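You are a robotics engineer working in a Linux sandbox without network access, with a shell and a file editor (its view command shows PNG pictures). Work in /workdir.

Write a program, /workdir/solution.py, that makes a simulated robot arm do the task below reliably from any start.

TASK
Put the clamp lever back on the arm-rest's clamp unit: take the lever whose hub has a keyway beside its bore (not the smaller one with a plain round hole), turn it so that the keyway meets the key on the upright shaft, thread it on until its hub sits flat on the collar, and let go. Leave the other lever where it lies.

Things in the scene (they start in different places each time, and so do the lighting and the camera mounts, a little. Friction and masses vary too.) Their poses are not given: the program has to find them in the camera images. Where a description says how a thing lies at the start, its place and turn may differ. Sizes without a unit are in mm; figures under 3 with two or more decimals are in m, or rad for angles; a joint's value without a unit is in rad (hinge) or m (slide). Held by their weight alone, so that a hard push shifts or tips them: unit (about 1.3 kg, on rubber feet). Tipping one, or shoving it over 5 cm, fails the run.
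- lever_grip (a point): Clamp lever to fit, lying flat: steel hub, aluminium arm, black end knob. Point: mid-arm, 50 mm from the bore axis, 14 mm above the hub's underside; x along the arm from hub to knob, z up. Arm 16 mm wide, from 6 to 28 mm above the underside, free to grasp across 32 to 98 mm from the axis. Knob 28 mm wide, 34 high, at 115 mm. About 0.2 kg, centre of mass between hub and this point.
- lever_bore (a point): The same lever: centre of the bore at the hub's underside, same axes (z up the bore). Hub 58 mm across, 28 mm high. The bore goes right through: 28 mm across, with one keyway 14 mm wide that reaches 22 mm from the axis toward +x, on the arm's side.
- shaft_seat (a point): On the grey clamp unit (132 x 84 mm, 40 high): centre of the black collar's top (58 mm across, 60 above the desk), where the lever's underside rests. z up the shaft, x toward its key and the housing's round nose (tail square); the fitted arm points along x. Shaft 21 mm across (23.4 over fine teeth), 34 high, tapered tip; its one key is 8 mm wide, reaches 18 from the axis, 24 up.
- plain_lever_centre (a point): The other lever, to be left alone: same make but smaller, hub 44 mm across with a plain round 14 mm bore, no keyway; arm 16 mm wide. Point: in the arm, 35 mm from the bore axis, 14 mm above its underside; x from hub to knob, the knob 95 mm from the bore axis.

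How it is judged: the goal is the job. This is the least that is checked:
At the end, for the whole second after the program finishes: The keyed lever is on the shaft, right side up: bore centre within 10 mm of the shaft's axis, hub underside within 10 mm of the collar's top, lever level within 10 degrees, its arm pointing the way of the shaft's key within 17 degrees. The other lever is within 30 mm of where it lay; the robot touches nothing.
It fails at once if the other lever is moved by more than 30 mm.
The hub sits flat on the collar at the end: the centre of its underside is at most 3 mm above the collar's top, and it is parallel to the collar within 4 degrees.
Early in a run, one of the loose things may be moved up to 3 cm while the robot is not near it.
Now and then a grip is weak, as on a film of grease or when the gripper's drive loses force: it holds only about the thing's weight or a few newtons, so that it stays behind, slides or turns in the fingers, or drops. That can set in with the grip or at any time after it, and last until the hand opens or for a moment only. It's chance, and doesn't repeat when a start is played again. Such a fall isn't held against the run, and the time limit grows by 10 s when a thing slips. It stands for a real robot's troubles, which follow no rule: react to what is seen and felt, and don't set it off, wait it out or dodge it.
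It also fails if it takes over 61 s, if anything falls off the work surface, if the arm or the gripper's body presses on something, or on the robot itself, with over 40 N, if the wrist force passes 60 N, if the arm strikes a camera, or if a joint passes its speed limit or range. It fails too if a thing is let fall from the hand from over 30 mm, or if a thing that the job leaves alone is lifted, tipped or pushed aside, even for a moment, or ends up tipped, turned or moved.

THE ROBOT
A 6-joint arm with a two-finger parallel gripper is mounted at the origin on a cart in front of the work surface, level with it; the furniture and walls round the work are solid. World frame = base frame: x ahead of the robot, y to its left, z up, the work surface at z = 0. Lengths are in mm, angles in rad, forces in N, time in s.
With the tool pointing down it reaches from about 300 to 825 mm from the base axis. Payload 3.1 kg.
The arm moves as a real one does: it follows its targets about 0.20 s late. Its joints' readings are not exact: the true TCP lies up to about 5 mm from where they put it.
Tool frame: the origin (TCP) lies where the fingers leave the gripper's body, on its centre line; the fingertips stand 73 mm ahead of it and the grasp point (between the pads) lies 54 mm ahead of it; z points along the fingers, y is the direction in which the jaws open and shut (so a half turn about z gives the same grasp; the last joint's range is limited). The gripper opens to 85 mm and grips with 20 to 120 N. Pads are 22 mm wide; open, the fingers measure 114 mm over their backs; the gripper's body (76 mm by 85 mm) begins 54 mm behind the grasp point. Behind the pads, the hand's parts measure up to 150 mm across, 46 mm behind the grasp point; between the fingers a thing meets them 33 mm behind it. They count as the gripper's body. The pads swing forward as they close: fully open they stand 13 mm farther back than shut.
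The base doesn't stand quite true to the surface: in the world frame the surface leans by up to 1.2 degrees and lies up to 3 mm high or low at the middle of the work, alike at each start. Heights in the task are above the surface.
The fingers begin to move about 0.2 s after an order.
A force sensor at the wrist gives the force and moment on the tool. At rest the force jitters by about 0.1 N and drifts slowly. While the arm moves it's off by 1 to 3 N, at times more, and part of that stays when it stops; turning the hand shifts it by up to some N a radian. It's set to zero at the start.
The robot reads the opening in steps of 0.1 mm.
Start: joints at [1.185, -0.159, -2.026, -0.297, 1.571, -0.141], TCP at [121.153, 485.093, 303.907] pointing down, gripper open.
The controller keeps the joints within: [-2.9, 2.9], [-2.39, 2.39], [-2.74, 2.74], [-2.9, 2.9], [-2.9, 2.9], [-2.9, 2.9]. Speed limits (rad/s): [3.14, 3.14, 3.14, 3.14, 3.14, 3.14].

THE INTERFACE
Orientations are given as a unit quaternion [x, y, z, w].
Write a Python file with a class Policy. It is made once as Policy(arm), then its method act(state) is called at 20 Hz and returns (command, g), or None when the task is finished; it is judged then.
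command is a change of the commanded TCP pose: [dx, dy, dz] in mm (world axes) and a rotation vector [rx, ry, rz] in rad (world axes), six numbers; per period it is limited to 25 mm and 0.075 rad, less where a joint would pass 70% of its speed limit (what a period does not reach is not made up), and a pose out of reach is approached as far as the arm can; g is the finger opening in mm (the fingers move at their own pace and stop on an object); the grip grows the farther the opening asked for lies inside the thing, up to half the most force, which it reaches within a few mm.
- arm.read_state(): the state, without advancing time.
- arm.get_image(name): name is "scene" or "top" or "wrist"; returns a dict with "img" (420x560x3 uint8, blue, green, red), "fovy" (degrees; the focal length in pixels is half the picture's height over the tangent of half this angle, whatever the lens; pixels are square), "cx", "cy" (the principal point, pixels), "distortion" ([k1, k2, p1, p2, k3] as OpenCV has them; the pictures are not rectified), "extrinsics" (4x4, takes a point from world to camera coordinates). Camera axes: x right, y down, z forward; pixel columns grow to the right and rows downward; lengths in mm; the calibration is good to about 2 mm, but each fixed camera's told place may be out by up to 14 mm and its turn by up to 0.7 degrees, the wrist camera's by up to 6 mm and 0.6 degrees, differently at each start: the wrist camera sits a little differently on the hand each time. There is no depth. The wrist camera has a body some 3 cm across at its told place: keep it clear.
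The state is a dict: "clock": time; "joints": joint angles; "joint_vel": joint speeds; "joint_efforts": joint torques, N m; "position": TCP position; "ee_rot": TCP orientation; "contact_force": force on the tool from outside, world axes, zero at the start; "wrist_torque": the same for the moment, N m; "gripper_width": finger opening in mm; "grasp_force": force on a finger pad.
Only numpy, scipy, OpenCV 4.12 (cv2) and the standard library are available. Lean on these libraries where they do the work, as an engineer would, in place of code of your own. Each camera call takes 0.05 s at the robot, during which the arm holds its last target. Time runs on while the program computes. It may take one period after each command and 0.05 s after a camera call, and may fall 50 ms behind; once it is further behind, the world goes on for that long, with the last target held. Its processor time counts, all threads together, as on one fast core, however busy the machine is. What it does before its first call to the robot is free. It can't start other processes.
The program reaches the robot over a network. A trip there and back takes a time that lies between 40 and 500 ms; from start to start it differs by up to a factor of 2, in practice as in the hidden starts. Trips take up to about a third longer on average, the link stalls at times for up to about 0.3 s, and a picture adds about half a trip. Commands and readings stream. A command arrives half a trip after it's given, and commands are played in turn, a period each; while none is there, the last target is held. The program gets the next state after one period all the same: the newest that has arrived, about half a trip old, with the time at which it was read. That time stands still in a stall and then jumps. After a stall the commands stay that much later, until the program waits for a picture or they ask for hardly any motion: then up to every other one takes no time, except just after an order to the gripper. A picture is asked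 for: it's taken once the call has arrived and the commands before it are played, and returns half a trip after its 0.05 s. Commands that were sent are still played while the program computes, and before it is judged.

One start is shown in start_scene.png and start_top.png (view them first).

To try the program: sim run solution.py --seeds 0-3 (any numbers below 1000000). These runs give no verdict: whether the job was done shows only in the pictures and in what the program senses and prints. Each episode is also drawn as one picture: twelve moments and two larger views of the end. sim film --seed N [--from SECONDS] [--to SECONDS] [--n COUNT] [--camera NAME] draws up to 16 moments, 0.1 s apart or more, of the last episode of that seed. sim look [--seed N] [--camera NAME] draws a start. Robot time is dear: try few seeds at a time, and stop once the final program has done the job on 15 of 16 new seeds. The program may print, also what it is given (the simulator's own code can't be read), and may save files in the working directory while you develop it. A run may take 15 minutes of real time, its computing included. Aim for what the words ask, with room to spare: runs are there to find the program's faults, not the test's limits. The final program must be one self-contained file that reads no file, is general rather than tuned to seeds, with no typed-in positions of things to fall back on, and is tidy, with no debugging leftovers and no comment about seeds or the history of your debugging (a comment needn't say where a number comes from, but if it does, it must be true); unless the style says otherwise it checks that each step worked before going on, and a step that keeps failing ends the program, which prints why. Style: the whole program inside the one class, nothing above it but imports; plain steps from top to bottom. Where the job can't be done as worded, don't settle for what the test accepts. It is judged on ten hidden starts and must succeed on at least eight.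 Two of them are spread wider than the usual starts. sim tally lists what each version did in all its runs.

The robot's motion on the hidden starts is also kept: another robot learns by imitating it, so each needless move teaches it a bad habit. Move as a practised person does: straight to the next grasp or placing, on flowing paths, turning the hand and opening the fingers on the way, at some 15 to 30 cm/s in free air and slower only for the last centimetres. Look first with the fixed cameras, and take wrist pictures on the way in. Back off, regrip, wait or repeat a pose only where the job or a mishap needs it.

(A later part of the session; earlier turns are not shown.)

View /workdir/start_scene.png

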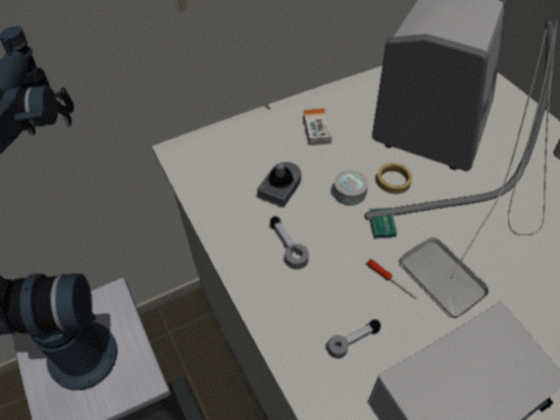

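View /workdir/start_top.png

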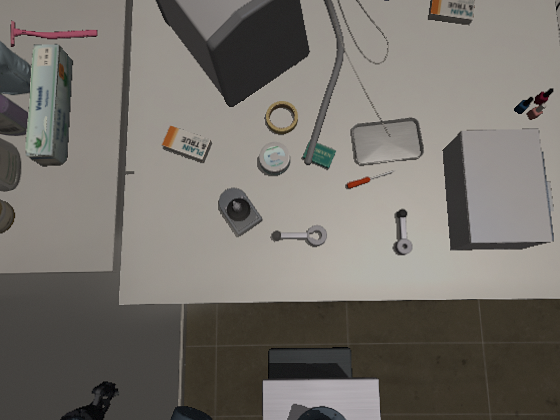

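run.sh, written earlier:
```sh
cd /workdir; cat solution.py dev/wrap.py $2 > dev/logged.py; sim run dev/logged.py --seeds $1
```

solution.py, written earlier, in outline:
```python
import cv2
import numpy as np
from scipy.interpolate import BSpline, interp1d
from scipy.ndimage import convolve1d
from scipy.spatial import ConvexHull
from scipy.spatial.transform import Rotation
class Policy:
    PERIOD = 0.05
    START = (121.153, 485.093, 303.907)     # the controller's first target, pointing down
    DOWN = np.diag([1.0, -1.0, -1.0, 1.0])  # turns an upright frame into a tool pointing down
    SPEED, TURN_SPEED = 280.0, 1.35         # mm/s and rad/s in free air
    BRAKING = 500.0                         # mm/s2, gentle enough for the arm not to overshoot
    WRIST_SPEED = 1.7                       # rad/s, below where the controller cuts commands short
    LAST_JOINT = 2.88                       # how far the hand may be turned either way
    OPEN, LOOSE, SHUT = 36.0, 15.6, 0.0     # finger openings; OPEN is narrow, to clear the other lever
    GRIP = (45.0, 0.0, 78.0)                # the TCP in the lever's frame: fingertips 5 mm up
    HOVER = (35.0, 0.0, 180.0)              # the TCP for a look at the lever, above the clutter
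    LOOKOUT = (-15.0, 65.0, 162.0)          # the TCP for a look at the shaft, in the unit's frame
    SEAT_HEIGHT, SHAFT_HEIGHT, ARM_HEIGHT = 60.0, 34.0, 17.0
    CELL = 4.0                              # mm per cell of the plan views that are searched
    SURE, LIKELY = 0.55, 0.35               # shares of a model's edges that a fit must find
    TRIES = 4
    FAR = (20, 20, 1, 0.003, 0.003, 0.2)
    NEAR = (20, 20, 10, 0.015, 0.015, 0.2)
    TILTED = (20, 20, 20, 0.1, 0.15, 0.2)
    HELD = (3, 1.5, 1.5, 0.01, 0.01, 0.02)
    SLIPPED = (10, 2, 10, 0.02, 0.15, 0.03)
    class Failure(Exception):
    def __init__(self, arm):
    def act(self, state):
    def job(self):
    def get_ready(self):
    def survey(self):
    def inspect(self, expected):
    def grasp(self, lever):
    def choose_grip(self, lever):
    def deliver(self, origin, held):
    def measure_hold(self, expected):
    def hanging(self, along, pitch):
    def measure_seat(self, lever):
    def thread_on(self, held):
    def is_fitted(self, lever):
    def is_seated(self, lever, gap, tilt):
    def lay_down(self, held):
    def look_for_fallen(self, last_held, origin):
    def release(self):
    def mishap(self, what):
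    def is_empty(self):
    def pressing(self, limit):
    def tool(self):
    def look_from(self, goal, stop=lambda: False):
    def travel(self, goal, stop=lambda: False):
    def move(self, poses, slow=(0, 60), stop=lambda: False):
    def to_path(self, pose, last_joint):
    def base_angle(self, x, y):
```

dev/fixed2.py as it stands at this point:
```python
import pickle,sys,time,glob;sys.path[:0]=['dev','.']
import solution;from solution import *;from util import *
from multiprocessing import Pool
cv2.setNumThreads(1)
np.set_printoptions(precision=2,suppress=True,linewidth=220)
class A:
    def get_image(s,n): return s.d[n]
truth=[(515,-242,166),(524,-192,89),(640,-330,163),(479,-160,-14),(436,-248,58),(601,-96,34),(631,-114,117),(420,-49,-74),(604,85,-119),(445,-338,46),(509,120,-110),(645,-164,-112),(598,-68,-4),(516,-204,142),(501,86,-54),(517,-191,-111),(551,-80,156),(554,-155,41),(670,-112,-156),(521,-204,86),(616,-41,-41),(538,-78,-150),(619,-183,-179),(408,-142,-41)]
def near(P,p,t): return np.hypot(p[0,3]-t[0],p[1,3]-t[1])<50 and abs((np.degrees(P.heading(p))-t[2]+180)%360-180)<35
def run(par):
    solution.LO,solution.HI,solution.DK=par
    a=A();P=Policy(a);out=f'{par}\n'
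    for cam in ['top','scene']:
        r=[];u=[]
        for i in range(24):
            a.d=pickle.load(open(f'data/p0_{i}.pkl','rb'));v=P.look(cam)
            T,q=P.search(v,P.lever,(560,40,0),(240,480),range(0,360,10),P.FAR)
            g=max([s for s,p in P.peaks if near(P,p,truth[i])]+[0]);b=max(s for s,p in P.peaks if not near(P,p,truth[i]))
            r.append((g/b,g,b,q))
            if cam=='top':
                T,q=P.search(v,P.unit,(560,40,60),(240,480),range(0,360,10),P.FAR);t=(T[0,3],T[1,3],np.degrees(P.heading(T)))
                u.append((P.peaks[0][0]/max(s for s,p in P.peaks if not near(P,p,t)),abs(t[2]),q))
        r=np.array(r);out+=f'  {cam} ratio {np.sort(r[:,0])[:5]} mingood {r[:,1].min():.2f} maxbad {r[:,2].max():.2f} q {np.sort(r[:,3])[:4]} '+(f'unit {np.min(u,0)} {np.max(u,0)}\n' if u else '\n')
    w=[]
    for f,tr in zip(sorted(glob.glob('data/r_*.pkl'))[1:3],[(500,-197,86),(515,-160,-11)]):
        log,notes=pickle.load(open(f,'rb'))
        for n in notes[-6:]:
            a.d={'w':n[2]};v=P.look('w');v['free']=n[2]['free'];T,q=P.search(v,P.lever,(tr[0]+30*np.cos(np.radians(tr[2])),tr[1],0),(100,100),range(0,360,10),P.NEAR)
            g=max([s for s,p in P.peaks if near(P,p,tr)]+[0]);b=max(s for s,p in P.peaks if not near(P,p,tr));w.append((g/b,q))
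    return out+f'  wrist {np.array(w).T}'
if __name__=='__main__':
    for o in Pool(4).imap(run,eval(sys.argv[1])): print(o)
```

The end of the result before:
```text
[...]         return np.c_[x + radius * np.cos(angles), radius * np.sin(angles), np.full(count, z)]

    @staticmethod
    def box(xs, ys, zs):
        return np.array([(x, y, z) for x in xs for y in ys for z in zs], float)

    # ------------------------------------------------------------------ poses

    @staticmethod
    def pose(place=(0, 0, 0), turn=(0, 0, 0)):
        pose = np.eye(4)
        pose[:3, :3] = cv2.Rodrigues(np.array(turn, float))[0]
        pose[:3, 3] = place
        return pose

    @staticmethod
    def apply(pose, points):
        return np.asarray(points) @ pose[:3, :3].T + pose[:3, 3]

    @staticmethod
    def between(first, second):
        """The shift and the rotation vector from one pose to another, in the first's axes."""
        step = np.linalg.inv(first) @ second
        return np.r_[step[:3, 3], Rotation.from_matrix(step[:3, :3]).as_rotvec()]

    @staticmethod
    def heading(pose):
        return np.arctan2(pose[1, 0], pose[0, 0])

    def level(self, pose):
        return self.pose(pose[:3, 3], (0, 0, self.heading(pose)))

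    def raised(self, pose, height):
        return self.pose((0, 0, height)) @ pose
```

```bash
cd /workdir && cat -n solution.py
```

```bash
cd /workdir && cat dev/run.sh; cat dev/fD.py | tail -50; ls dev; sim tally | tail -40
```

```text
     1	import cv2
     2	import numpy as np
     3	from scipy.interpolate import BSpline, interp1d
     4	from scipy.ndimage import convolve1d
     5	from scipy.spatial import ConvexHull
     6	from scipy.spatial.transform import Rotation
     7	
     8	
     9	class Policy:
    10	    """Fits the keyed clamp lever onto the clamp unit's shaft.
    11	
    12	    Poses are 4x4 matrices in mm. The lever's origin is lever_bore, the unit's shaft_seat.
    13	    The lever is held with its knob under the wrist camera, so that one picture shows both
    14	    how it sits in the fingers and where the shaft is. Steps are generators of commands.
    15	    """
    16	
    17	    PERIOD = 0.05
    18	    START = (121.153, 485.093, 303.907)     # the controller's first target, pointing down
    19	    DOWN = np.diag([1.0, -1.0, -1.0, 1.0])  # turns an upright frame into a tool pointing down
    20	    SPEED, TURN_SPEED = 280.0, 1.35         # mm/s and rad/s in free air
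    21	    BRAKING = 500.0                         # mm/s2, gentle enough for the arm not to overshoot
    22	    WRIST_SPEED = 1.7                       # rad/s, below where the controller cuts commands short
    23	    LAST_JOINT = 2.88                       # how far the hand may be turned either way
    24	    OPEN, LOOSE, SHUT = 36.0, 15.6, 0.0     # finger openings; OPEN is narrow, to clear the other lever
    25	    GRIP = (45.0, 0.0, 78.0)                # the TCP in the lever's frame: fingertips 5 mm up
    26	    HOVER = (35.0, 0.0, 180.0)              # the TCP for a look at the lever, above the clutter
    27	    LOOKOUT = (-15.0, 65.0, 162.0)          # the TCP for a look at the shaft, in the unit's frame
    28	    SEAT_HEIGHT, SHAFT_HEIGHT, ARM_HEIGHT = 60.0, 34.0, 17.0
    29	    CELL = 4.0                              # mm per cell of the plan views that are searched
    30	    SURE, LIKELY = 0.55, 0.35               # shares of a model's edges that a fit must find
    31	    TRIES = 4
    32	
    33	    # How far a fit may stray from its guess: x, y, z in mm and the turns about them in rad.
    34	    FAR = (20, 20, 1, 0.003, 0.003, 0.2)
    35	    NEAR = (20, 20, 10, 0.015, 0.015, 0.2)
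    36	    TILTED = (20, 20, 20, 0.1, 0.15, 0.2)
    37	    HELD = (3, 1.5, 1.5, 0.01, 0.01, 0.02)
    38	    SLIPPED = (10, 2, 10, 0.02, 0.15, 0.03)
    39	
    40	    class Failure(Exception):
    41	        """The job cannot go on."""
    42	
    43	    def __init__(self, arm):
    44	        self.arm = arm
    45	        self.lever, self.unit, self.pads = self.lever_model(), self.unit_model(), self.pads_model()
    46	        self.steps = self.job()
    47	
    48	    def act(self, state):
    49	        self.state = state
    50	        try:
    51	            return next(self.steps, None)
    52	        except self.Failure as why:
    53	            print(f"Stopped: {why}")
    54	            return None
    55	
    56	    # ------------------------------------------------------------------ the job
    57	
    58	    def job(self):
    59	        self.get_ready()
    60	        lever = yield from self.inspect(self.survey())
    61	        self.rest = self.level(lever)
    62	        for _ in range(self.TRIES):
    63	            held = yield from self.grasp(lever)
    64	            if held is not None:
    65	                lever = yield from self.deliver(lever, held)
    66	            lever = yield from self.inspect(lever)
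    67	            if self.is_fitted(lever):
    68	                print("The lever is on the shaft, flat on the collar.")
    69	                return
    70	        raise self.Failure(f"the lever is not on the shaft after {self.TRIES} tries")
    71	
    72	    def get_ready(self):
    73	        self.opening, self.in_doubt = self.OPEN, False
    74	        self.target = self.pose(self.START, (0, 0, self.heading(self.tool()))) @ self.DOWN
    75	        x, y, _ = self.state["position"]
    76	        self.shoulder = np.hypot(x, y) * np.sin(np.arctan2(y, x) - self.state["joints"][0])
    77	        self.calibrate_wrist_camera()
    78	
    79	    def survey(self):
    80	        """Finds the unit's seat and the keyed lever with the fixed cameras. Returns the lever's pose."""
    81	        views = {}
    82	        self.seat, quality = self.search_desk(self.unit, self.SEAT_HEIGHT, views)
    83	        if quality < self.LIKELY:
    84	            raise self.Failure("the clamp unit cannot be found")
    85	        lever, quality = self.search_desk(self.lever, 0.0, views)
    86	        if quality < self.LIKELY:
    87	            raise self.Failure("the keyed lever cannot be found")
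    88	        return lever
    89	
    90	    def inspect(self, expected):
    91	        """Hovers over the lever, in line with it, and returns its exact pose."""
    92	        extra_height = 0
    93	        for _ in range(self.TRIES + 1):
    94	            yield from self.look_from(self.raised(self.level(expected) @ self.pose(self.HOVER) @ self.DOWN, extra_height))
    95	            lever, quality = self.allow_tilt(*self.search_near(self.lever, expected))
    96	            if quality > self.SURE and not extra_height:
    97	                return lever
    98	            if quality <= self.SURE:
    99	                lever, quality = self.search_anywhere(expected)
   100	            if quality > self.SURE:
   101	                expected, extra_height = lever, 0
   102	            elif extra_height:
   103	                break
   104	            else:
   105	                extra_height = 130
   106	        raise self.Failure("the keyed lever cannot be found lying right side up")
   107	
   108	    def grasp(self, lever):
   109	        """Takes the lever by its arm. Returns its pose in the tool frame, or None if the grasp failed."""
   110	        place, self.opening, is_clear = self.choose_grip(lever)
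   111	        grip = self.pose(place) @ self.DOWN
   112	        descent = [lever @ self.raised(grip, height) for height in (58, 32, 0)]
   113	        if (yield from self.move(descent, slow=(10, 60) if is_clear else (50, 15), stop=self.pressing(12))):
   114	            for self.opening in range(26, 13, -2):  # gently, as a skewed lever would jolt the wrist
   115	                yield from self.hold()
   116	            self.opening = self.SHUT
   117	            yield from self.wait(lambda: self.state["grasp_force"] > 30 or self.is_empty(), 1.8)
   118	            if self.state["grasp_force"] > 30 and 10 < self.state["gripper_width"] < 18:
   119	                return np.linalg.inv(grip)
   120	            yield from self.release()
   121	        self.mishap("The grasp failed.")
   122	        return None
   123	
   124	    def choose_grip(self, lever):
   125	        """Where to grip and how far to open: by the hub, unless the unit is in the hand's way there."""
   126	        x, _, z = self.GRIP
   127	        options = [((along, 0, height), opening) for height, opening in ((z, self.OPEN), (z, 27), (z + 8, 27))
   128	                   for along in np.arange(x, 88, 10.5)]
   129	        gaps = []
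   130	        for place, opening in options:
   131	            tool = np.linalg.inv(self.seat) @ lever @ self.pose(place) @ self.DOWN
   132	            gaps.append(min(self.gap(self.apply(tool, part), solid)
   133	                            for part in self.hand(opening) for solid in self.unit["solids"]))
   134	            if gaps[-1] > 2:
   135	                return place, opening, True
   136	        return *options[np.argmax(gaps)], False
   137	
   138	    def deliver(self, origin, held):
   139	        """Carries the lever to the shaft and threads it on. Returns where it should be once let go."""
   140	        side = 1 if self.between(self.seat, origin)[1] > 0 else -1
   141	        lookout = self.pose(np.multiply(self.LOOKOUT, (1, side, 1))) @ self.DOWN
   142	        for _ in range(self.TRIES):
   143	            yield from self.look_from(self.level(self.seat) @ lookout, stop=self.is_empty)
   144	            if self.is_empty():
   145	                break
   146	            held, is_level = self.measure_hold(held)
   147	            if not is_level:
   148	                print("The lever has turned in the fingers: laying it down to grasp it afresh.")
   149	                if (yield from self.lay_down(held)):
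   150	                    return self.rest
   151	                break
   152	            if not self.measure_seat(self.view["tool"] @ held):
   153	                continue
   154	            if (yield from self.thread_on(held)):
   155	                yield from self.release()
   156	                return self.seat
   157	            self.mishap("The hub did not go down onto the collar.")
   158	            if self.is_empty():
   159	                break
   160	        else:
   161	            yield from self.lay_down(held)
   162	            raise self.Failure("the lever does not go onto the shaft")
   163	        print("The lever has slipped out of the fingers.")
   164	        return (yield from self.look_for_fallen(self.last_held @ held, origin))
   165	
   166	    def measure_hold(self, expected):
   167	        """The lever's pose in the tool frame, and whether it is level enough to be threaded on."""
   168	        tool = self.view["tool"]
   169	        model = {**self.lever, "cuts": (100, 115)}  # the fingers hide the hub, so the knob counts double
   170	        lever, quality = self.fit(self.view, model, tool @ expected, self.HELD)
   171	        if quality <= self.SURE:
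   172	            guesses = [tool @ self.hanging(along, pitch)
   173	                       for along in range(37, 98, 10) for pitch in np.arange(-0.9, 0.5, 0.15)]
   174	            lever, quality = self.best_fit(self.view, model, guesses, self.SLIPPED)
   175	        if quality <= self.SURE:
   176	            return self.hanging(93, -1.3), False  # out of sight: it dangles from its knob
   177	        _, _, z, _, pitch, _ = self.between(lever, tool @ self.DOWN)
   178	        return np.linalg.inv(tool) @ lever, abs(pitch) < 0.06 and z < self.GRIP[2] + 12
   179	
   180	    def hanging(self, along, pitch):
   181	        """The lever in the tool frame when it is pinched that far along its arm and has swung by the pitch."""
   182	        pinch = self.pose((0, 0, self.GRIP[2] - self.ARM_HEIGHT)) @ self.DOWN
   183	        return pinch @ self.pose(turn=(0, pitch, 0)) @ self.pose((-along, 0, -self.ARM_HEIGHT))
   184	
   185	    def measure_seat(self, lever):
   186	        """Finds the unit beside the held lever. Returns whether it was seen well enough to go on."""
   187	        self.cover([self.apply(lever, solid) for solid in self.lever["solids"]])
   188	        seat, quality = self.search_near(self.unit, self.seat)
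   189	        if quality > self.SURE:
   190	            self.seat = seat
   191	            return True
   192	        seat, quality = self.search_around(self.unit, self.seat[:3, 3], 200)
   193	        if quality <= self.LIKELY:
   194	            seat, quality = self.search_desk(self.unit, self.SEAT_HEIGHT, {})
   195	        if quality > self.LIKELY:
   196	            self.seat = seat
   197	        return False
   198	
   199	    def thread_on(self, held):
   200	        """Lowers the hub over the shaft and its key. Returns whether it is seen to sit on the collar."""
   201	        path = [self.seat @ self.pose((0, 0, height)) @ np.linalg.inv(held)
   202	                for height in (self.SHAFT_HEIGHT + 30, self.SHAFT_HEIGHT + 12, 0)]
   203	        pressing = self.pressing(8)
   204	        if (yield from self.move(path, slow=(self.SHAFT_HEIGHT + 10, 35), stop=lambda: pressing() or self.is_empty())):
   205	            yield from self.hold(3)
   206	        elif self.is_empty() or self.state["position"][2] > path[-1][2, 3] + 8:
   207	            return False
   208	        self.look_down()
   209	        return self.is_seated(self.view["tool"] @ self.measure_hold(held)[0], gap=8, tilt=0.15)
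   210	
   211	    def is_fitted(self, lever):
   212	        """Whether the last picture shows the lever on the collar, wherever the unit now stands."""
   213	        if np.linalg.norm(self.between(self.seat, lever)[:3]) < 250:
   214	            self.cover([self.apply(lever, solid) for solid in self.lever["solids"]])
   215	            seat, quality = self.best_fit(self.view, self.unit, [self.seat, lever], self.NEAR)
   216	            if quality > self.SURE:
   217	                self.seat = seat
   218	        return self.is_seated(lever, gap=3, tilt=0.06)
   219	
   220	    def is_seated(self, lever, gap, tilt):
   221	        off = self.between(self.seat, lever)
   222	        return np.hypot(*off[:2]) < 6 and off[2] < gap and np.hypot(*off[3:5]) < tilt and abs(off[5]) < 0.25
   223	
   224	    def lay_down(self, held):
   225	        """Lays the lever where it first lay, swinging it down about the hub's rim if it hangs.
   226	
   227	        Returns False if it fell on the way there.
   228	        """
   229	        reach, rim = self.GRIP[2] - self.ARM_HEIGHT, np.array([-29, 0, 0])
   230	        pinch = self.apply(np.linalg.inv(held), (0, 0, reach)).clip((0, 0, self.ARM_HEIGHT), (115, 0, 30))
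   231	        pitch = min(np.arctan2(held[2, 0], held[0, 0]), 0)
   232	        arc = [self.rest @ self.pose(self.apply(self.pose(rim, (0, angle, 0)), pinch - rim) + (0, 0, reach)) @ self.DOWN
   233	               for angle in np.linspace(pitch, max(pitch, -0.15), 6)]
   234	        if not (yield from self.travel(self.raised(arc[0], 45), stop=self.is_empty)):
   235	            return False
   236	        self.opening = self.LOOSE
   237	        yield from self.move([self.raised(arc[0], 10), *arc], slow=(200, 60), stop=self.pressing(20))
   238	        yield from self.hold(4)
   239	        yield from self.release()
   240	        return True
   241	
   242	    def look_for_fallen(self, last_held, origin):
   243	        """Where to expect the lever after it has left the fingers at last_held."""
   244	        self.opening = self.OPEN
   245	        if np.linalg.norm(last_held[:3, 3] - origin[:3, 3]) < 60:
   246	            return origin
   247	        below = self.raised(self.level(last_held), self.rest[2, 3] - last_held[2, 3])
   248	        yield from self.look_from(self.raised(below @ self.pose(self.HOVER) @ self.DOWN, 130))
   249	        lever, quality = self.search_anywhere(below)
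   250	        return lever if quality > self.SURE else below
   251	
   252	    def release(self):
   253	        self.opening = self.OPEN
   254	        if not (yield from self.wait(lambda: self.state["gripper_width"] > 22, 3.0)):
   255	            raise self.Failure("the fingers do not open")
   256	
   257	    def mishap(self, what):
   258	        print(what)
   259	        self.in_doubt = True
   260	
   261	    # ------------------------------------------------------------------ feeling
   262	
   263	    def is_empty(self):
< truncated lines 264-439 >
...f search_near(self, model, expected):
   440	        """Finds a thing in the wrist picture, a few cm and degrees from where it is expected."""
   441	        headings = np.degrees(self.heading(expected)) + np.arange(-15, 16, 5)
   442	        centre = self.apply(expected, model["middle"] * (1, 1, 0))
   443	        return self.search(self.view, model, centre, (70, 70), headings, self.NEAR)
   444	
   445	    def search_around(self, model, centre, half_size):
   446	        """Finds a thing in the wrist picture, whichever way it is turned."""
   447	        return self.search(self.view, model, centre, (half_size, half_size), range(0, 360, 5), self.NEAR)
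   448	
   449	    def search_anywhere(self, expected):
   450	        """Finds a stray lever: in the wrist picture on the desk or on the unit, else with the fixed cameras."""
   451	        seat = self.seat[:3, 3]
   452	        for centre, half_size in (((*expected[:2, 3], seat[2] - self.SEAT_HEIGHT + 5), 240), (seat + (0, 0, 10), 80)):
   453	            lever, quality = self.allow_tilt(*self.search_around(self.lever, centre, half_size))
   454	            if quality > self.SURE:
   455	                return lever, quality
   456	        return self.search_desk(self.lever, 0.0, {})
   457	
   458	    def allow_tilt(self, lever, quality):
   459	        """Improves on a middling fit of the lever if it does not lie flat, but rests on something."""
   460	        if not 0.2 < quality < self.SURE + 0.15:
   461	            return lever, quality
   462	        eye, middle = np.linalg.inv(self.view["extrinsics"])[:3, 3], self.apply(lever, self.lever["middle"])
   463	        guesses = [self.pose((eye - middle) * nearer) @ lever @ self.pose(self.lever["middle"], (0, pitch, 0))
   464	                   @ self.pose(-self.lever["middle"]) for nearer in (0, 0.07, 0.15) for pitch in np.arange(-0.45, 0.5, 0.15)]
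   465	        tilted, better = self.best_fit(self.view, self.lever, guesses, self.TILTED)
   466	        above_desk = self.apply(tilted, [(0, 0, 0), (115, 0, 0)])[:, 2].min() > -18
   467	        return (tilted, better) if above_desk and better > quality + 0.12 else (lever, quality)
   468	
   469	    @staticmethod
   470	    def features(grey, free, fine):
   471	        """Edge directions and darkness of a plan view, whatever its contrast, in cells of fine pixels."""
   472	        shade = np.log(grey + 30)
   473	        dx, dy = (cv2.Scharr(shade, -1, *order, scale=1000 / 32) for order in ((1, 0), (0, 1)))
   474	        edge = cv2.Canny(dx.astype(np.int16), dy.astype(np.int16), 8, 16, L2gradient=True) > 0
   475	        direction = fine * edge * np.exp(2j * np.arctan2(dy, dx))
   476	        dark = 0.6 * np.clip(np.percentile(shade[free > 0], 75) - shade, 0, 0.8)
   477	        layers = (np.dstack([direction.real, direction.imag, dark]) * free[..., None]).astype(np.float32)
   478	        layers = cv2.resize(layers, None, fx=1 / fine, fy=1 / fine, interpolation=cv2.INTER_AREA)
   479	        return cv2.GaussianBlur(layers, (0, 0), 0.6)
   480	
   481	    def scale(self, view, point):
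   482	        """Pixels per mm at the point."""
   483	        return view["focal"] / self.apply(view["extrinsics"], point)[2]
   484	
   485	    def best_fit(self, view, model, guesses, spread):
   486	        return max((self.fit(view, model, guess, spread) for guess in guesses), key=lambda fit: fit[1])
   487	
   488	    def fit(self, view, model, guess, spread):
   489	        """Pulls the model's edges onto the picture's, held to the guess by its spread in each axis.
   490	
   491	        Returns the pose and its quality: the share of the edges found, low if any one part is missing.
   492	        """
   493	        pose, stiffness = guess, np.diag(np.power(spread, -2.0))
   494	        scale = self.scale(view, guess[:3, 3])
   495	        for reach in np.maximum(2, np.round(scale * np.array([6, 4, 2.5, 1.5, 0.8]))):
   496	            points, along = self.edges(view, model, pose)
   497	            if len(points) < 30:
   498	                return guess, 0.0
   499	            normal, targets, strength = self.nearest_edges(view, pose, points, along, reach)
   500	            doubt = np.where(np.digitize(points[:, 0], model["rounded"]) == 1, 3.0, 1.0)
   501	            for _ in range(3):
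   502	                world = self.apply(pose, points)
   503	                pixels = self.project(view, world)
   504	                miss = ((targets - pixels) * normal).sum(1)
   505	                shift = ((self.project(view, world + pose[:3, :3].T[:, None]) - pixels) * normal).sum(2).T
   506	                jacobian = np.c_[shift, np.cross(points, shift)]
   507	                weighted = jacobian.T * (0.5 * strength / (doubt ** 2 + (4 * miss / reach) ** 2))
   508	                step = np.linalg.solve(weighted @ jacobian + stiffness,
   509	                                       weighted @ miss - stiffness @ self.between(guess, pose))
   510	                pose = pose @ self.pose(step[:3], step[3:])
   511	        found = (strength > 0.15) & (np.abs(miss) < max(1.0, 0.7 * scale) * np.sqrt(doubt))
   512	        part = np.digitize(points[:, 0], model["cuts"])
   513	        return pose, 3 / np.sum((np.bincount(part, minlength=3) + 1) / (np.bincount(part, found, 3) + 0.1))
   514	
   515	    def edges(self, view, model, pose):
   516	        """Points 2 mm apart on the model's visible outlines and creases, and their directions."""
   517	        lines = [model["creases"]]
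   518	        for solid in model["solids"]:
   519	            pixels = self.project(view, self.apply(pose, solid)).astype(np.float32)
   520	            rim = solid[cv2.convexHull(pixels, returnPoints=False)[:, 0]]
   521	            lines.append(np.stack([rim, np.roll(rim, -1, 0)], 1))
   522	        lines = np.concatenate(lines)
   523	        along = lines[:, 1] - lines[:, 0]
   524	        ends = np.cumsum(np.linalg.norm(along, axis=1))
   525	        share, index = np.modf(np.interp(np.arange(1.0, ends[-1], 2.0), np.r_[0, ends], range(len(lines) + 1)))
   526	        along = along[index.astype(int)]
   527	        points = lines[index.astype(int), 0] + along * share[:, None]
   528	
   529	        pixels = self.project(view, self.apply(pose, points)).astype(np.float32)
   530	        shown = cv2.remap(view["free"], pixels[None], None, cv2.INTER_NEAREST)[0] > 0
   531	        eye = np.linalg.inv(view["extrinsics"] @ pose)[:3, 3]
   532	        for faces in model["faces"]:
   533	            # A point is hidden if its ray to the eye enters a solid before it has left it.
   534	            rate = (eye - points) @ faces[:, :3].T + 1e-9
   535	            crossing = -(points @ faces[:, :3].T + faces[:, 3] + 0.3) / rate
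   536	            shown &= np.where(rate < 0, crossing, 0).max(1) > np.where(rate > 0, crossing, 1).min(1)
   537	        return points[shown], along[shown]
   538	
   539	    def nearest_edges(self, view, pose, points, along, reach):
   540	        """Looks across each model edge, up to reach pixels, for a picture edge running the same way."""
   541	        pixels = self.project(view, self.apply(pose, points))
   542	        tangent = self.project(view, self.apply(pose, points + 0.01 * along)) - pixels
   543	        tangent /= np.linalg.norm(tangent, axis=1, keepdims=True) + 1e-12
   544	        normal = tangent[:, ::-1] * (1, -1)
   545	        steps = np.arange(-reach - 1, reach + 2)
   546	        probes = (pixels[:, None] + steps[:, None] * normal[:, None]).astype(np.float32)
   547	        slope = cv2.remap(view["slope"], probes, None, cv2.INTER_CUBIC)
   548	        across, askew = (np.abs(np.einsum("nsk,nk->ns", slope, axis)) for axis in (normal, tangent))
   549	        before, here, after = across[:, :-2], across[:, 1:-1], across[:, 2:]
   550	        contrast = np.maximum(here - 2 * askew[:, 1:-1] - 0.5, 0) * (here > before) * (here >= after)
   551	        strength = contrast / (contrast + 3)
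   552	        offset = steps[1:-1] + 0.5 * (after - before) / np.maximum(2 * here - before - after, 1e-6)
   553	        best = np.arange(len(points)), (strength * np.exp(-(steps[1:-1] / reach) ** 2)).argmax(1)
   554	        return normal, pixels + (offset * (contrast > 0))[best][:, None] * normal, strength[best]
   555	
   556	    # ------------------------------------------------------------------ shapes
   557	
   558	    def lever_model(self):
   559	        hub = np.r_[self.ring(28.9, 0), self.ring(28.9, 27.5)]
   560	        arm = np.r_[self.box((25, 106), (-7.8, 7.8), (8, 25.5)), self.box((28, 106), (-6, 6), (6, 28)),
   561	                    self.box([25], (-6, 6), [27])]
   562	        knob = np.concatenate([self.ring(radius, z, x=115, count=17)
   563	                               for radius, z in ((13.2, 0), (14.1, 20.8), (12.7, 28), (8.5, 34))])
   564	        bore = np.r_[[(22, 7, 28)], self.ring(14.3, 28, start=np.pi / 6), [(22, -7, 28), (22, 7, 28)]]
   565	        model = self.model([hub, arm, knob], [self.ring(28.9, 27.5), bore, self.ring(13, 28, x=115, start=2.65, count=5)], (30, 100), (30, 101))
   566	        return self.with_plans(model, (50, 0, 28), [(hub, 150), (bore[1:-2], 170), (arm, 150), (knob, 30)])
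   567	
   568	    def unit_model(self):
   569	        def outline(z, inset):
   570	            nose = self.ring(42 - inset, z, x=30, start=-np.pi / 2, stop=np.pi / 2, count=17)
   571	            side = 42 - inset
   572	            return np.r_[nose, self.box([inset - 58], (-side, side), [z]), self.box([inset - 60], (2 - side, side - 2), [z])]
   573	
   574	        housing = np.r_[outline(-20, 2.6), outline(-25.3, 0), outline(-51, 0.2), outline(-54, 2)]
   575	        collar = np.r_[self.ring(34.2, -19.6), self.ring(31.9, -10), self.ring(28.8, 0)]
   576	        shaft = np.r_[self.ring(11.7, 0), self.ring(11.7, 25.7), self.ring(6.4, 34)]
   577	        key = self.box((10, 18), (-4, 4), (0, 24))
   578	        key_top = [(11, 4, 24), (18, 4, 24), (18, -4, 24), (11, -4, 24)]
   579	        model = self.model([housing, collar, shaft, key], [self.ring(28.8, 0), self.ring(6.4, 34), key_top], (-35, 35))
   580	        return self.with_plans(model, (6, 0, -22), [(housing, 120), (collar, 30)])
   581	
   582	    def hand(self, opening):
   583	        """Convex parts that enclose the fingers, their links and the palm, in the tool frame."""
   584	        y = opening / 2
   585	        finger = np.r_[self.box((-12, 12), (y, y + 9), (10, 74)), self.box((-8, 8), (y, y + 15), (10, 56))]
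   586	        links = np.r_[self.box((-19, 19), (y, y + 17), (-10, 28)), self.box((-15, 15), (y, 72), (-10, 12))]
   587	        return [finger, links, finger * (1, -1, 1), links * (1, -1, 1), self.box((-30, 10.5), (-40, 40), (-10, -1))]
   588	
   589	    def pads_model(self):
   590	        """The edges of the fully open pads that face the wrist camera, in the tool frame."""
   591	        lines = np.array([[(8, 42.7, 58), (-8, 42.7, 58)], [(-11, 42.7, 55), (-11, 42.7, 40)],
   592	                          [(11, 44.3, 56), (11, 44.3, 26)], [(11, 49.3, 46), (11, 49.3, 26)],
   593	                          [(10.2, 9, -1.5), (10.2, 17, -1.5)]])
   594	        return self.model([], [*lines, *(lines * (1, -1, 1))], (-9, 9))
   595	
   596	    @staticmethod
   597	    def model(solids, creases, cuts, rounded=(0, 0)):
   598	        """A shape made of convex solids, and of polylines along the creases within their outlines.
   599	
   600	        The two cuts along x divide it into the parts that a fit must each explain.
   601	        Within the rounded stretch of x, shading blurs where the edges are.
   602	        """
   603	        return {"solids": solids, "cuts": cuts, "rounded": rounded,
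   604	                "faces": [np.unique(ConvexHull(solid).equations.round(5), axis=0) for solid in solids],
   605	                "creases": np.concatenate([np.stack([line[:-1], line[1:]], 1) for line in creases])}
   606	
   607	    def with_plans(self, model, middle, shaded_parts):
   608	        """Adds search templates: the shape seen from above about its middle, every 5 degrees."""
   609	        model["middle"], model["plans"] = np.array(middle, float), []
   610	        cells, fine = 45, 5
   611	        for heading in np.radians(np.arange(0, 360, 5)):
   612	            drawing = np.full((cells * fine, cells * fine), 170, np.float32)
   613	            for part, shade in shaded_parts:
   614	                flat = self.apply(self.pose(turn=(0, 0, heading)), part - middle)[:, :2]
   615	                corners = np.round(flat * fine / self.CELL + cells * fine // 2).astype(np.int32)
   616	                cv2.fillConvexPoly(drawing, cv2.convexHull(corners), shade)
   617	            template = self.features(cv2.GaussianBlur(drawing, (0, 0), 1), np.ones_like(drawing), fine)
   618	            template[..., 2] -= cv2.GaussianBlur(template[..., 2], (0, 0), 4)
   619	            model["plans"].append(template / (template ** 2).sum())
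   620	        return model
   621	
   622	    @staticmethod
   623	    def gap(first, second):
   624	        """A lower bound on the distance between two convex solids; negative if they may overlap."""
   625	        return max((b @ faces[:, :3].T + faces[:, 3]).min(0).max()
   626	                   for faces, b in ((ConvexHull(first).equations, second), (ConvexHull(second).equations, first)))
   627	
   628	    @staticmethod
   629	    def ring(radius, z, x=0.0, start=0.0, stop=None, count=33):
   630	        angles = np.linspace(start, 2 * np.pi - start if stop is None else stop, count)
   631	        return np.c_[x + radius * np.cos(angles), radius * np.sin(angles), np.full(count, z)]
   632	
   633	    @staticmethod
   634	    def box(xs, ys, zs):
   635	        return np.array([(x, y, z) for x in xs for y in ys for z in zs], float)
   636	
   637	    # ------------------------------------------------------------------ poses
   638	
   639	    @staticmethod
   640	    def pose(place=(0, 0, 0), turn=(0, 0, 0)):
   641	        pose = np.eye(4)
   642	        pose[:3, :3] = cv2.Rodrigues(np.array(turn, float))[0]
   643	        pose[:3, 3] = place
   644	        return pose
   645	
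   646	    @staticmethod
   647	    def apply(pose, points):
   648	        return np.asarray(points) @ pose[:3, :3].T + pose[:3, 3]
   649	
   650	    @staticmethod
   651	    def between(first, second):
   652	        """The shift and the rotation vector from one pose to another, in the first's axes."""
   653	        step = np.linalg.inv(first) @ second
   654	        return np.r_[step[:3, 3], Rotation.from_matrix(step[:3, :3]).as_rotvec()]
   655	
   656	    @staticmethod
   657	    def heading(pose):
   658	        return np.arctan2(pose[1, 0], pose[0, 0])
   659	
   660	    def level(self, pose):
   661	        return self.pose(pose[:3, 3], (0, 0, self.heading(pose)))
   662	
   663	    def raised(self, pose, height):
   664	        return self.pose((0, 0, height)) @ pose
```

```text
cd /workdir; cat solution.py dev/wrap.py $2 > dev/logged.py; sim run dev/logged.py --seeds $1
class Policy(Policy):
    n=0;k=0;count=0;plan=None;TRIES=6
    rng=np.random.default_rng()
    LO,HI,MAX=30,62,2
    def act(s,st):
        c=super().act(st)
        if c is None: return c
        if s.opening==0 and s.count<s.MAX:
            if s.plan is None: s.plan=(s.rng.integers(s.LO,s.HI)+12,s.rng.choice([15.97,16.0,16.2]),s.rng.choice([4,10,14]));s.n=0
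            s.n+=1
            if s.n==s.plan[0]: print('WEAK',round(st['clock'],1),s.plan)
            if 0<=s.n-s.plan[0]<s.plan[2]: return c[0],s.plan[1]
        elif s.opening>20 and s.plan is not None: s.plan=None;s.count+=1
        return c
a.py
b.py
ba.py
c.py
cal.py
cal2.py
d.py
fA.py
fB.py
fD.py
fD2.py
fE.py
fW.py
fixed.py
fixed2.py
fixed3.py
hand.py
logged.py
mkweak.py
obj.py
probe0.py
probe1.py
q.py
run.sh
show.py
stress.py
tq.py
util.py
vis.py
wrap.py
versions 1-5: 33 runs
version 6, dev/logged.py: 8 runs, on seeds 6-13; peak wrist force 7 N, highest fall 0 mm, largest shift of a thing to be left alone 0 mm
version 7, dev/logged.py: 2 runs, on seeds 1,12; peak wrist force 22 N, highest fall 0 mm, largest shift of a thing to be left alone 0 mm
version 8, dev/logged.py: 1 runs, on seeds 4; peak wrist force 16 N, highest fall 1 mm, largest shift of a thing to be left alone 0 mm
version 9, dev/logged.py: 1 runs, on seeds 7; peak wrist force 6 N, highest fall 78 mm, largest shift of a thing to be left alone 0 mm
version 10, dev/logged.py: 2 runs, on seeds 4,8; peak wrist force 7 N, highest fall 0 mm, largest shift of a thing to be left alone 0 mm
version 11, dev/logged.py: 1 runs, on seeds 6; peak wrist force 7 N, highest fall 0 mm, largest shift of a thing to be left alone 2 mm
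version 12, dev/logged.py: 1 runs, on seeds 9; peak wrist force 54 N, highest fall 4 mm, largest shift of a thing to be left alone 0 mm
version 13, dev/logged.py: 1 runs, on seeds 8; peak wrist force 6 N, highest fall 0 mm, largest shift of a thing to be left alone 0 mm
version 14, dev/logged.py: 12 runs, on seeds 14-25; peak wrist force 13 N, highest fall 0 mm, largest shift of a thing to be left alone 0 mm
version 15, dev/logged.py: 4 runs, on seeds 16,18-19,21; peak wrist force 60 N, highest fall 106 mm, largest shift of a thing to be left alone 0 mm
version 16, dev/logged.py: 3 runs, on seeds 18,21,25; peak wrist force 44 N, highest fall 21 mm, largest shift of a thing to be left alone 0 mm
version 17, dev/logged.py: 3 runs, on seeds 5,11,15; peak wrist force 13 N, highest fall 0 mm, largest shift of a thing to be left alone 0 mm
The program as it stands hasn't run.
```

```bash
cd /workdir && sed -n 260,442p solution.py; cat dev/wrap.py
```

```text

    # ------------------------------------------------------------------ feeling

    def is_empty(self):
        empty = self.state["gripper_width"] < 10
        if not empty:
            self.last_held = self.tool()
        return empty

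    def pressing(self, limit):
        """A test for the force on the tool having changed by more than the limit from what it is now."""
        before = self.state["contact_force"]
        return lambda: np.linalg.norm(self.state["contact_force"] - before) > limit

    def tool(self):
        return self.pose(self.state["position"], Rotation.from_quat(self.state["ee_rot"]).as_rotvec())

    # ------------------------------------------------------------------ moving

    def look_from(self, goal, stop=lambda: False):
        """Travels to the goal and takes a wrist picture.

        The controller does not make up a command that it has cut short, so after a mishap, or if
        the arm is far from its target, the target is taken afresh from the arm at rest.
        """
        yield from self.travel(goal, stop)
        self.look_down()
        off = self.between(self.target, self.tool())
        if self.in_doubt or np.linalg.norm(off[:3]) > 25 or np.linalg.norm(off[3:]) > 0.2:
            yield from self.wait(lambda: np.abs(self.state["joint_vel"]).max() < 0.004, 1.5)
            off = self.between(self.target, self.tool())
            if np.linalg.norm(off[:3]) > 2 or np.linalg.norm(off[3:]) > 0.015:
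                self.target = self.tool()
            self.in_doubt = False

    def travel(self, goal, stop=lambda: False):
        """Goes to the goal through free air: up first if it is higher, and wide of the robot's base."""
        poses = []
        climb = goal[2, 3] - self.target[2, 3]
        if climb > 20:
            poses = [self.target @ self.pose((0, 0, -0.5 * climb)), self.raised(self.target, climb)]
        middle = (self.target[:3, 3] + goal[:3, 3]) / 2
        if np.linalg.norm(goal[:2, 3] - middle[:2]) > 200 and np.hypot(*middle[:2]) < 420:
            middle = np.r_[middle[:2] * 480 / np.hypot(*middle[:2]), max(goal[2, 3], self.target[2, 3])]
            poses.append(self.pose(middle - goal[:3, 3]) @ goal)
        return (yield from self.move(poses + [goal], stop=stop))

    def move(self, poses, slow=(0, 60), stop=lambda: False):
        """Flows past the poses to the last one, the final slow[0] mm at slow[1] mm/s.

        Returns False if stop() ended the move early.
        """
        points = [self.to_path(self.target, self.state["joints"][5])]
        for pose in poses:
            points.append(self.to_path(pose, points[-1][3]))
        degree = min(2, len(poses))
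        knots = np.r_[[0] * degree, np.linspace(0, 1, len(points) - degree + 1), [1] * degree]
        path = BSpline(knots, points, degree)(np.linspace(0, 1, 400))
        wrist_turns = np.abs(np.diff(path[:, 3]))
        path[:, 3] = self.base_angle(path[:, 0], path[:, 1]) - path[:, 3]
        steps = np.diff(path, axis=0)
        lengths = np.linalg.norm(steps[:, :3], axis=1)
        to_go = lengths[::-1].cumsum()[::-1]
        braking = np.sqrt(slow[1] ** 2 + 2 * self.BRAKING * np.maximum(to_go - slow[0], 0))
        starting = np.sqrt(60 ** 2 + 4 * self.BRAKING * (to_go[0] - to_go))
        speeds = np.minimum(self.SPEED, np.minimum(starting, braking))
        turns = np.linalg.norm(steps[:, 3:], axis=1)
        spans = np.max([lengths / speeds, turns / self.TURN_SPEED, wrist_turns / self.WRIST_SPEED], axis=0)
        times = np.r_[0, np.cumsum(spans + 1e-6)]
        window = np.hanning(9) / 4
        ticks = np.arange(-2 * self.PERIOD, times[-1] + 4 * self.PERIOD, self.PERIOD)
        path = convolve1d(interp1d(times, path, axis=0)(ticks.clip(0, times[-1])), window, axis=0, mode="nearest")
        for point in path:
            if stop():
                return False
            tilt, yaw = self.pose(point[:3], (*point[4:], 0)), self.pose(turn=(0, 0, point[3]))
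            yield self.command(tilt @ yaw @ self.DOWN)
        return True

    def to_path(self, pose, last_joint):
        """A tool pose as (x, y, z, last joint, tilt about x, tilt about y), within the joint's range."""
        wanted = self.base_angle(*pose[:2, 3]) - self.heading(pose) + 2 * np.pi * np.array([-1, 0, 1])
        possible = wanted.clip(-self.LAST_JOINT, self.LAST_JOINT)
        best = np.argmin(np.abs(possible - last_joint) + 25 * np.abs(possible - wanted))
        tilt = Rotation.align_vectors(-pose[:3, 2], (0, 0, 1))[0].as_rotvec()
        return np.r_[pose[:3, 3], possible[best], tilt[:2]]

    def base_angle(self, x, y):
        return np.arctan2(y, x) - np.arcsin(self.shoulder / np.hypot(x, y))

    def command(self, pose):
        turn = Rotation.from_matrix(pose[:3, :3] @ self.target[:3, :3].T).as_rotvec()
        shift, self.target = pose[:3, 3] - self.target[:3, 3], pose
        return np.r_[shift, turn], self.opening

    def hold(self, periods=1):
        for _ in range(periods):
            yield self.command(self.target)

    def wait(self, condition, seconds):
        for _ in range(round(seconds / self.PERIOD)):
            if condition():
                return True
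            yield from self.hold()
        return False

    # ------------------------------------------------------------------ seeing

    def look(self, camera):
        """Takes a picture and prepares it for searching and fitting."""
        view = dict(self.arm.get_image(camera))
        grey = cv2.GaussianBlur(view["img"].astype(np.float32).mean(2), (0, 0), 0.8)
        view["grey"] = grey
        view["slope"] = np.dstack([cv2.Scharr(grey, -1, 1, 0), cv2.Scharr(grey, -1, 0, 1)]) / 32
        view["focal"] = grey.shape[0] / 2 / np.tan(np.radians(view["fovy"]) / 2)
        view["free"] = np.pad(np.ones(np.subtract(grey.shape, 8), np.uint8), 4)
        return view

    def calibrate_wrist_camera(self):
        """Finds where the wrist camera really sits, from its picture of the open fingers."""
        view, tool = self.look("wrist"), self.tool()
        guesses = [tool @ self.pose((x, y, 0)) for x in (-3, 3) for y in (-3, 3)]
        pads, quality = self.best_fit(view, self.pads, guesses, (4, 4, 4, 0.003, 0.003, 0.003))
        self.told_mount = view["extrinsics"] @ tool
        self.true_mount = view["extrinsics"] @ (pads if quality > 0.7 else tool)

    def look_down(self):
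        """Takes the wrist picture self.view, with the tool's pose at that moment and the hand masked out."""
        self.view = self.look("wrist")
        self.state = self.arm.read_state()
        tool = np.linalg.inv(self.view["extrinsics"]) @ self.told_mount
        self.view.update(tool=tool, extrinsics=self.true_mount @ np.linalg.inv(tool))
        self.cover([self.apply(tool, part) for part in self.hand(self.state["gripper_width"] + 1.4)])

    def cover(self, solids):
        """Marks what the solids hide in the wrist picture as not to be used."""
        for solid in solids:
            rim = cv2.convexHull(self.project(self.view, solid).round().astype(np.int32))
            cv2.fillConvexPoly(self.view["free"], rim, 0)
            cv2.polylines(self.view["free"], [rim], True, 0, 5)

    def project(self, view, points):
        ahead = self.apply(view["extrinsics"], points)
        ray = ahead[..., :2] / np.maximum(ahead[..., 2:], 1.0)
        lens = 1 + view["distortion"][0] * (ray * ray).sum(-1, keepdims=True)
        return ray * lens * view["focal"] + (view["cx"], view["cy"])

    def search(self, view, model, centre, half_size, headings, spread):
        """Finds a thing lying level within half_size of centre. Returns its pose and the fit's quality."""
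        margin = len(model["plans"][0]) // 2
        fine = int(np.clip(round(self.CELL * self.scale(view, centre)), 1, 3))
        xs, ys = (c + self.CELL * (np.arange(fine * (2 * n + 1)) - fine * n - (fine - 1) / 2) / fine
                  for c, n in zip(centre, margin + np.divide(half_size, self.CELL).astype(int)))
        plane = np.stack(np.broadcast_arrays(xs[None], ys[:, None], centre[2] + model["middle"][2]), -1)
        pixels = self.project(view, plane).astype(np.float32)
        free = cv2.remap(view["free"], pixels, None, cv2.INTER_NEAREST)
        if not free.any():
            return self.pose(centre), 0.0
        plan = self.features(cv2.remap(view["grey"], pixels, None, cv2.INTER_LINEAR), free, fine)
        peaks = []
        for index in np.round(np.divide(headings, 5)).astype(int):
            _, score, _, cell = cv2.minMaxLoc(cv2.matchTemplate(plan, model["plans"][index % 72], cv2.TM_CCORR))
            col, row = np.add(cell, margin) * fine
            place = plane[row:row + fine, col:col + fine].mean((0, 1))
            peaks.append((score, self.pose(place, (0, 0, np.radians(5 * index))) @ self.pose(-model["middle"])))
        peaks.sort(key=lambda peak: -peak[0])
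        return self.best_fit(view, model, [pose for _, pose in peaks[:3]], spread)

    def search_desk(self, model, height, views):
        """Finds a thing anywhere in reach with the top camera, or failing that with the scene camera."""
        fits = []
        for camera in ("top", "scene"):
            if camera not in views:
                views[camera] = self.look(camera)
            fits.append(self.search(views[camera], model, (560, 0, height), (260, 540), range(0, 360, 10), self.FAR))
            if fits[-1][1] > self.SURE:
                break
        return max(fits, key=lambda fit: fit[1])

    def search_near(self, model, expected):
        """Finds a thing in the wrist picture, a few cm and degrees from where it is expected."""
        headings = np.degrees(self.heading(expected)) + np.arange(-15, 16, 5)
        centre = self.apply(expected, model["middle"] * (1, 1, 0))

import pickle, os, time, sys
np.set_printoptions(precision=3, suppress=True, linewidth=200)
Base = Policy
class Policy(Base):
    def __init__(s, arm):
        s.log=[]; s.notes=[]; s.depth=0; s.fn=f'/workdir/data/r_{time.time():.2f}_{os.getpid()}.pkl'; super().__init__(arm)
    def save(s): pickle.dump((s.log,s.notes),open(s.fn,'wb'))
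    def note(s, name, view, m,p,q,extra=''):
        v={k:(x.copy() if k=='free' else x) for k,x in view.items() if k not in('grey','slope')}
        m='lever' if m is s.lever else 'unit' if m is s.unit else 'pads'
        s.notes.append((name,s.state['clock'],v,[(m,p.copy(),q)]))
        print(f"{s.state['clock']:.2f} {name} {m} {p[:3,3].round(1)} {Rotation.from_matrix(p[:3,:3]).as_euler('xyz',degrees=True).round(1)} q{q:.2f}",extra)
    def caller(s):
        f=sys._getframe(2)
        while f.f_code.co_name in('search','search_near','best_fit'): f=f.f_back
        return f.f_code.co_name
    def best_fit(s,view,m,g,sp):
        p,q=super().best_fit(view,m,g,sp);c=s.caller()
        if c=='calibrate_wrist_camera':
            print(os.path.basename(s.fn),'pads',s.between(s.tool(),p)[:3].round(1),round(q,2))
        elif c!='measure_hold': s.note(c,view,m,p,q)
        return p,q
    def choose_grip(s,L):
        r=super().choose_grip(L)
        if r[0][0]!=45 or r[1]!=36: print('     grip',r)
        return r
    def measure_hold(s,held):
        view=s.view;h,firm=super().measure_hold(held);L=view['tool']@h;q=s.fit(view,{**s.lever,'cuts':(100,115)},L,s.HELD)[1]
        s.note('hold',view,s.lever,L,q,f"tcp-in-lever {(s.between(L,view['tool']@s.DOWN)*[1,1,1,57,57,57]).round(1)} {firm}")
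        return h,firm
    def is_seated(s,L,**k):
        r=super().is_seated(L,**k);print('     seated',r,(s.between(s.seat,L)*[1,1,1,57,57,57]).round(1),'F',s.state['contact_force'].round(1));return r
    def act(s, st):
        c=super().act(st)
        s.log.append((st,s.target.copy(),s.opening))
        if c is None or np.linalg.norm(st['contact_force'])>30 or len(s.notes)!=getattr(s,'nn',0) and len(s.notes)>9: s.save();s.nn=len(s.notes)
        return c
```

```bash
cd /workdir && python3 - <<'E'
s=open('solution.py').read()
def r(a,b):
    global s
    assert s.count(a)==1,a
    s=s.replace(a,b)
r("""            yield from self.look_from(self.raised(self.level(expected) @ self.pose(self.HOVER) @ self.DOWN, extra_height))
""","""            yield from self.look_from(self.raised(self.hover(expected), extra_height))
""")
r("""self.raised(below @ self.pose(self.HOVER) @ self.DOWN, 130)""","""self.raised(self.hover(below), 130)""")
r("""    def grasp(self, lever):
""","""    def hover(self, lever):
        return self.level(lever) @ self.pose(self.HOVER) @ self.DOWN

    def grasp(self, lever):
""")
r("""        guesses = [self.pose((eye - middle) * nearer) @ lever @ self.pose(self.lever["middle"], (0, pitch, 0))
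                   @ self.pose(-self.lever["middle"]) for nearer in (0, 0.07, 0.15) for pitch in np.arange(-0.45, 0.5, 0.15)]
""","""        swings = [self.pose(self.lever["middle"], (0, pitch, 0)) @ self.pose(-self.lever["middle"])
                  for pitch in np.arange(-0.45, 0.5, 0.15)]
        guesses = [self.pose((eye - middle) * nearer) @ lever @ swing for nearer in (0, 0.07, 0.15) for swing in swings]
""")
r("""        model = self.model([hub, arm, knob], [self.ring(28.9, 27.5), bore, self.ring(13, 28, x=115, start=2.65, count=5)], (30, 100), (30, 101))
""","""        neck = self.ring(13, 28, x=115, start=2.65, count=5)
        model = self.model([hub, arm, knob], [self.ring(28.9, 27.5), bore, neck], (30, 100), (30, 101))
""")
r("""            return np.r_[nose, self.box([inset - 58], (-side, side), [z]), self.box([inset - 60], (2 - side, side - 2), [z])]
""","""            return np.r_[nose, self.box([inset - 58], (-side, side), [z]),
                         self.box([inset - 60], (2 - side, side - 2), [z])]
""")
r("""        model = self.model([housing, collar, shaft, key], [self.ring(28.8, 0), self.ring(6.4, 34), key_top], (-35, 35))
""","""        creases = [self.ring(28.8, 0), self.ring(6.4, 34), key_top]
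        model = self.model([housing, collar, shaft, key], creases, (-35, 35))
""")
open('solution.py','w').write(s)
E
awk 'length>120{print FILENAME": "FNR": "length}' solution.py; python3 -c "import solution"; bash dev/run.sh 18,21 dev/fD.py
```

```text
seed 18: ran (37.08 s, 1.55 s of it while the program computed)
  peaks (forces smoothed over 0.04 s; joint_speed as a share of its limit): {'wrist_N': 28.14, 'joint_speed': 0.52}
  printed:
    r_1799215906.36_3313.pkl pads [-3.3  1.2 -2.8] 0.92
    0.00 search_desk unit [587.2 137.3  60. ] [ -0.    0.  -33.8] q0.90 
    0.00 search_desk lever [ 554.1 -155.5   -0.1] [ 0.   0.  40.7] q0.91 
    4.85 inspect lever [ 548.5 -166.7   -0.7] [-0.   0.6 40.1] q0.87 
    9.01 hold lever [500.6 112.5 141.6] [  0.    0.3 -32. ] q0.79 tcp-in-lever [45.   0.2 78.2  0.  -0.   0.2] True
    9.01 measure_seat unit [599.  126.9  54.1] [ -1.   -0.2 -34.2] q0.85 
    WEAK 9.4 (np.int64(55), np.float64(16.0), np.int64(10))
    The hub did not go down onto the collar.
    The lever has slipped out of the fingers.
    12.29 search_around lever [513.6  34.9  -3.6] [-0.1  0.3  1.7] q0.82 
    14.10 inspect lever [514.7  34.1  -3. ] [-0.3  0.2  1.8] q0.89 
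    14.10 is_fitted unit [599.2 127.3  54.6] [ -1.1  -0.3 -34. ] q0.92 
         seated False [ -18.3 -123.4  -59.9    0.8    0.    35.6] F [ 2.8  0.7 -0.1]
    17.69 hold lever [508.4  97.6 130.5] [ -0.6   0.5 -29.8] q0.79 tcp-in-lever [44.9  0.  78.5  0.  -0.   0.3] True
    17.69 measure_seat unit [599.3 127.2  54.8] [ -1.   -0.1 -34.1] q0.90 
    WEAK 19.0 (np.int64(60), np.float64(16.0), np.int64(4))
    The hub did not go down onto the collar.
    21.63 hold lever [512.1 113.9 146.9] [ -0.4   6.6 -34.2] q0.83 tcp-in-lever [44.4  0.4 71.4 -0.1 -6.3 -0. ] False
    The lever has turned in the fingers: laying it down to grasp it afresh.
    26.76 inspect lever [ 553.9 -168.1   -0.1] [-0.3  0.6 39.6] q0.87 
         seated False [ 128.  -268.9  -60.2    0.3   -0.2   73.4] F [1.2 0.9 0.2]
    30.94 hold lever [512.1 104.3 136. ] [ -0.1   0.2 -31.3] q0.84 tcp-in-lever [45.   0.2 78.7  0.   0.   0.1] True
    30.94 measure_seat unit [595.1 127.6  54.5] [ -0.9  -0.1 -35.1] q0.86 
    33.79 hold lever [595.4 128.1  55. ] [ -0.9  -0.2 -35.1] q0.80 tcp-in-lever [45.   0.  78.9  0.   0.   0.1] True
         seated True [ 0.   0.6  0.6  0.  -0.1 -0. ] F [3.5 0.3 0.1]
    35.61 inspect lever [595.6 128.4  55.8] [ -0.2   0.  -35.1] q0.76 
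    35.61 is_fitted unit [595.  127.6  55.2] [ -0.4  -0.2 -35.3] q0.90 
         seated True [0.1 1.  0.6 0.2 0.2 0.2] F [4.1 0.1 0. ]
    The lever is on the shaft, flat on the collar.
seed 21: ran (39.67 s, 1.67 s of it while the program computed)
  peaks (forces smoothed over 0.04 s; joint_speed as a share of its limit): {'wrist_N': 16.06, 'joint_speed': 0.21}
  printed:
    r_1799215906.38_3314.pkl pads [ 2.   0.5 -0.2] 0.92
    0.00 search_desk unit [602.9 230.9  60.1] [ -0.   -0.  -33.4] q0.72 
    0.00 search_desk lever [616.3 -41.3   0. ] [ -0.   -0.  -41.1] q0.81 
    5.10 inspect lever [599.2 -50.2  -2.4] [ -0.5   0.4 -41.8] q0.91 
    9.53 hold lever [517.2 204.7 142.5] [ -0.    0.1 -33. ] q0.89 tcp-in-lever [45.1  0.5 78.  -0.1  0.1 -0.4] True
    9.53 measure_seat unit [606.6 217.3  52.4] [ -1.3  -0.1 -33.1] q0.93 
    WEAK 9.9 (np.int64(57), np.float64(16.0), np.int64(10))
    The hub did not go down onto the collar.
    The lever has slipped out of the fingers.
    13.72 search_around lever [573.5  41.3  -2.3] [ -0.3   0.4 -37.7] q0.88 
    15.89 inspect lever [573.7  42.1  -3.8] [ -0.4   0.3 -37.3] q0.91 
    15.89 is_fitted unit [606.1 213.6  57.3] [ -1.3   0.1 -32. ] q0.14 
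         seated False [  68.  -163.3  -60.     0.9    0.5   -4.2] F [-0.4 -1.9  0.2]
    19.93 hold lever [521.8 191.7 135.5] [  0.1   0.1 -32.8] q0.82 tcp-in-lever [45.   0.6 77.8 -0.1  0.  -0.3] True
    19.93 measure_seat unit [606.5 218.   52.4] [ -1.3  -0.1 -33.2] q0.94 
    WEAK 20.7 (np.int64(56), np.float64(16.0), np.int64(4))
    The hub did not go down onto the collar.
    23.58 hold lever [528.6 198.1 130.3] [ -0.3 -11.2 -33. ] q0.78 tcp-in-lever [61.6  0.2 73.6 -0.2 10.8 -0.4] False
    The lever has turned in the fingers: laying it down to grasp it afresh.
    28.88 inspect lever [596.7 -48.8  -2.6] [ -0.4   0.3 -42. ] q0.92 
         seated False [ 137.8 -227.5  -60.2    0.9    0.5   -8.8] F [-0.9 -2.2 -0. ]
    33.23 hold lever [521.3 190.7 135.1] [  0.    0.3 -32.9] q0.87 tcp-in-lever [44.9  0.6 77.7 -0.1  0.  -0.3] True
    33.23 measure_seat unit [606.5 218.   52.4] [ -1.3  -0.1 -33.1] q0.94 
    36.18 hold lever [607.4 219.3  53.8] [ -1.1  -0.2 -33.4] q0.90 tcp-in-lever [44.9  0.2 77.9 -0.1  0.1 -0.1] True
         seated True [ 0.1  1.6  1.4  0.1 -0.1 -0.3] F [-0.7 -2.9  4.1]
    38.15 inspect lever [607.2 219.3  53.5] [ -0.5   0.3 -33. ] q0.83 
    38.15 is_fitted unit [606.7 217.6  54.1] [ -0.6  -0.2 -33.4] q0.96 
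         seated True [-0.4  1.7 -0.6  0.1  0.6  0.4] F [-0.5 -2.2  0.1]
    The lever is on the shaft, flat on the collar.
seed 18 drawn, picture: /workdir/pics/film_74_18.png
seed 21 drawn, picture: /workdir/pics/film_74_21.png
2 run
```

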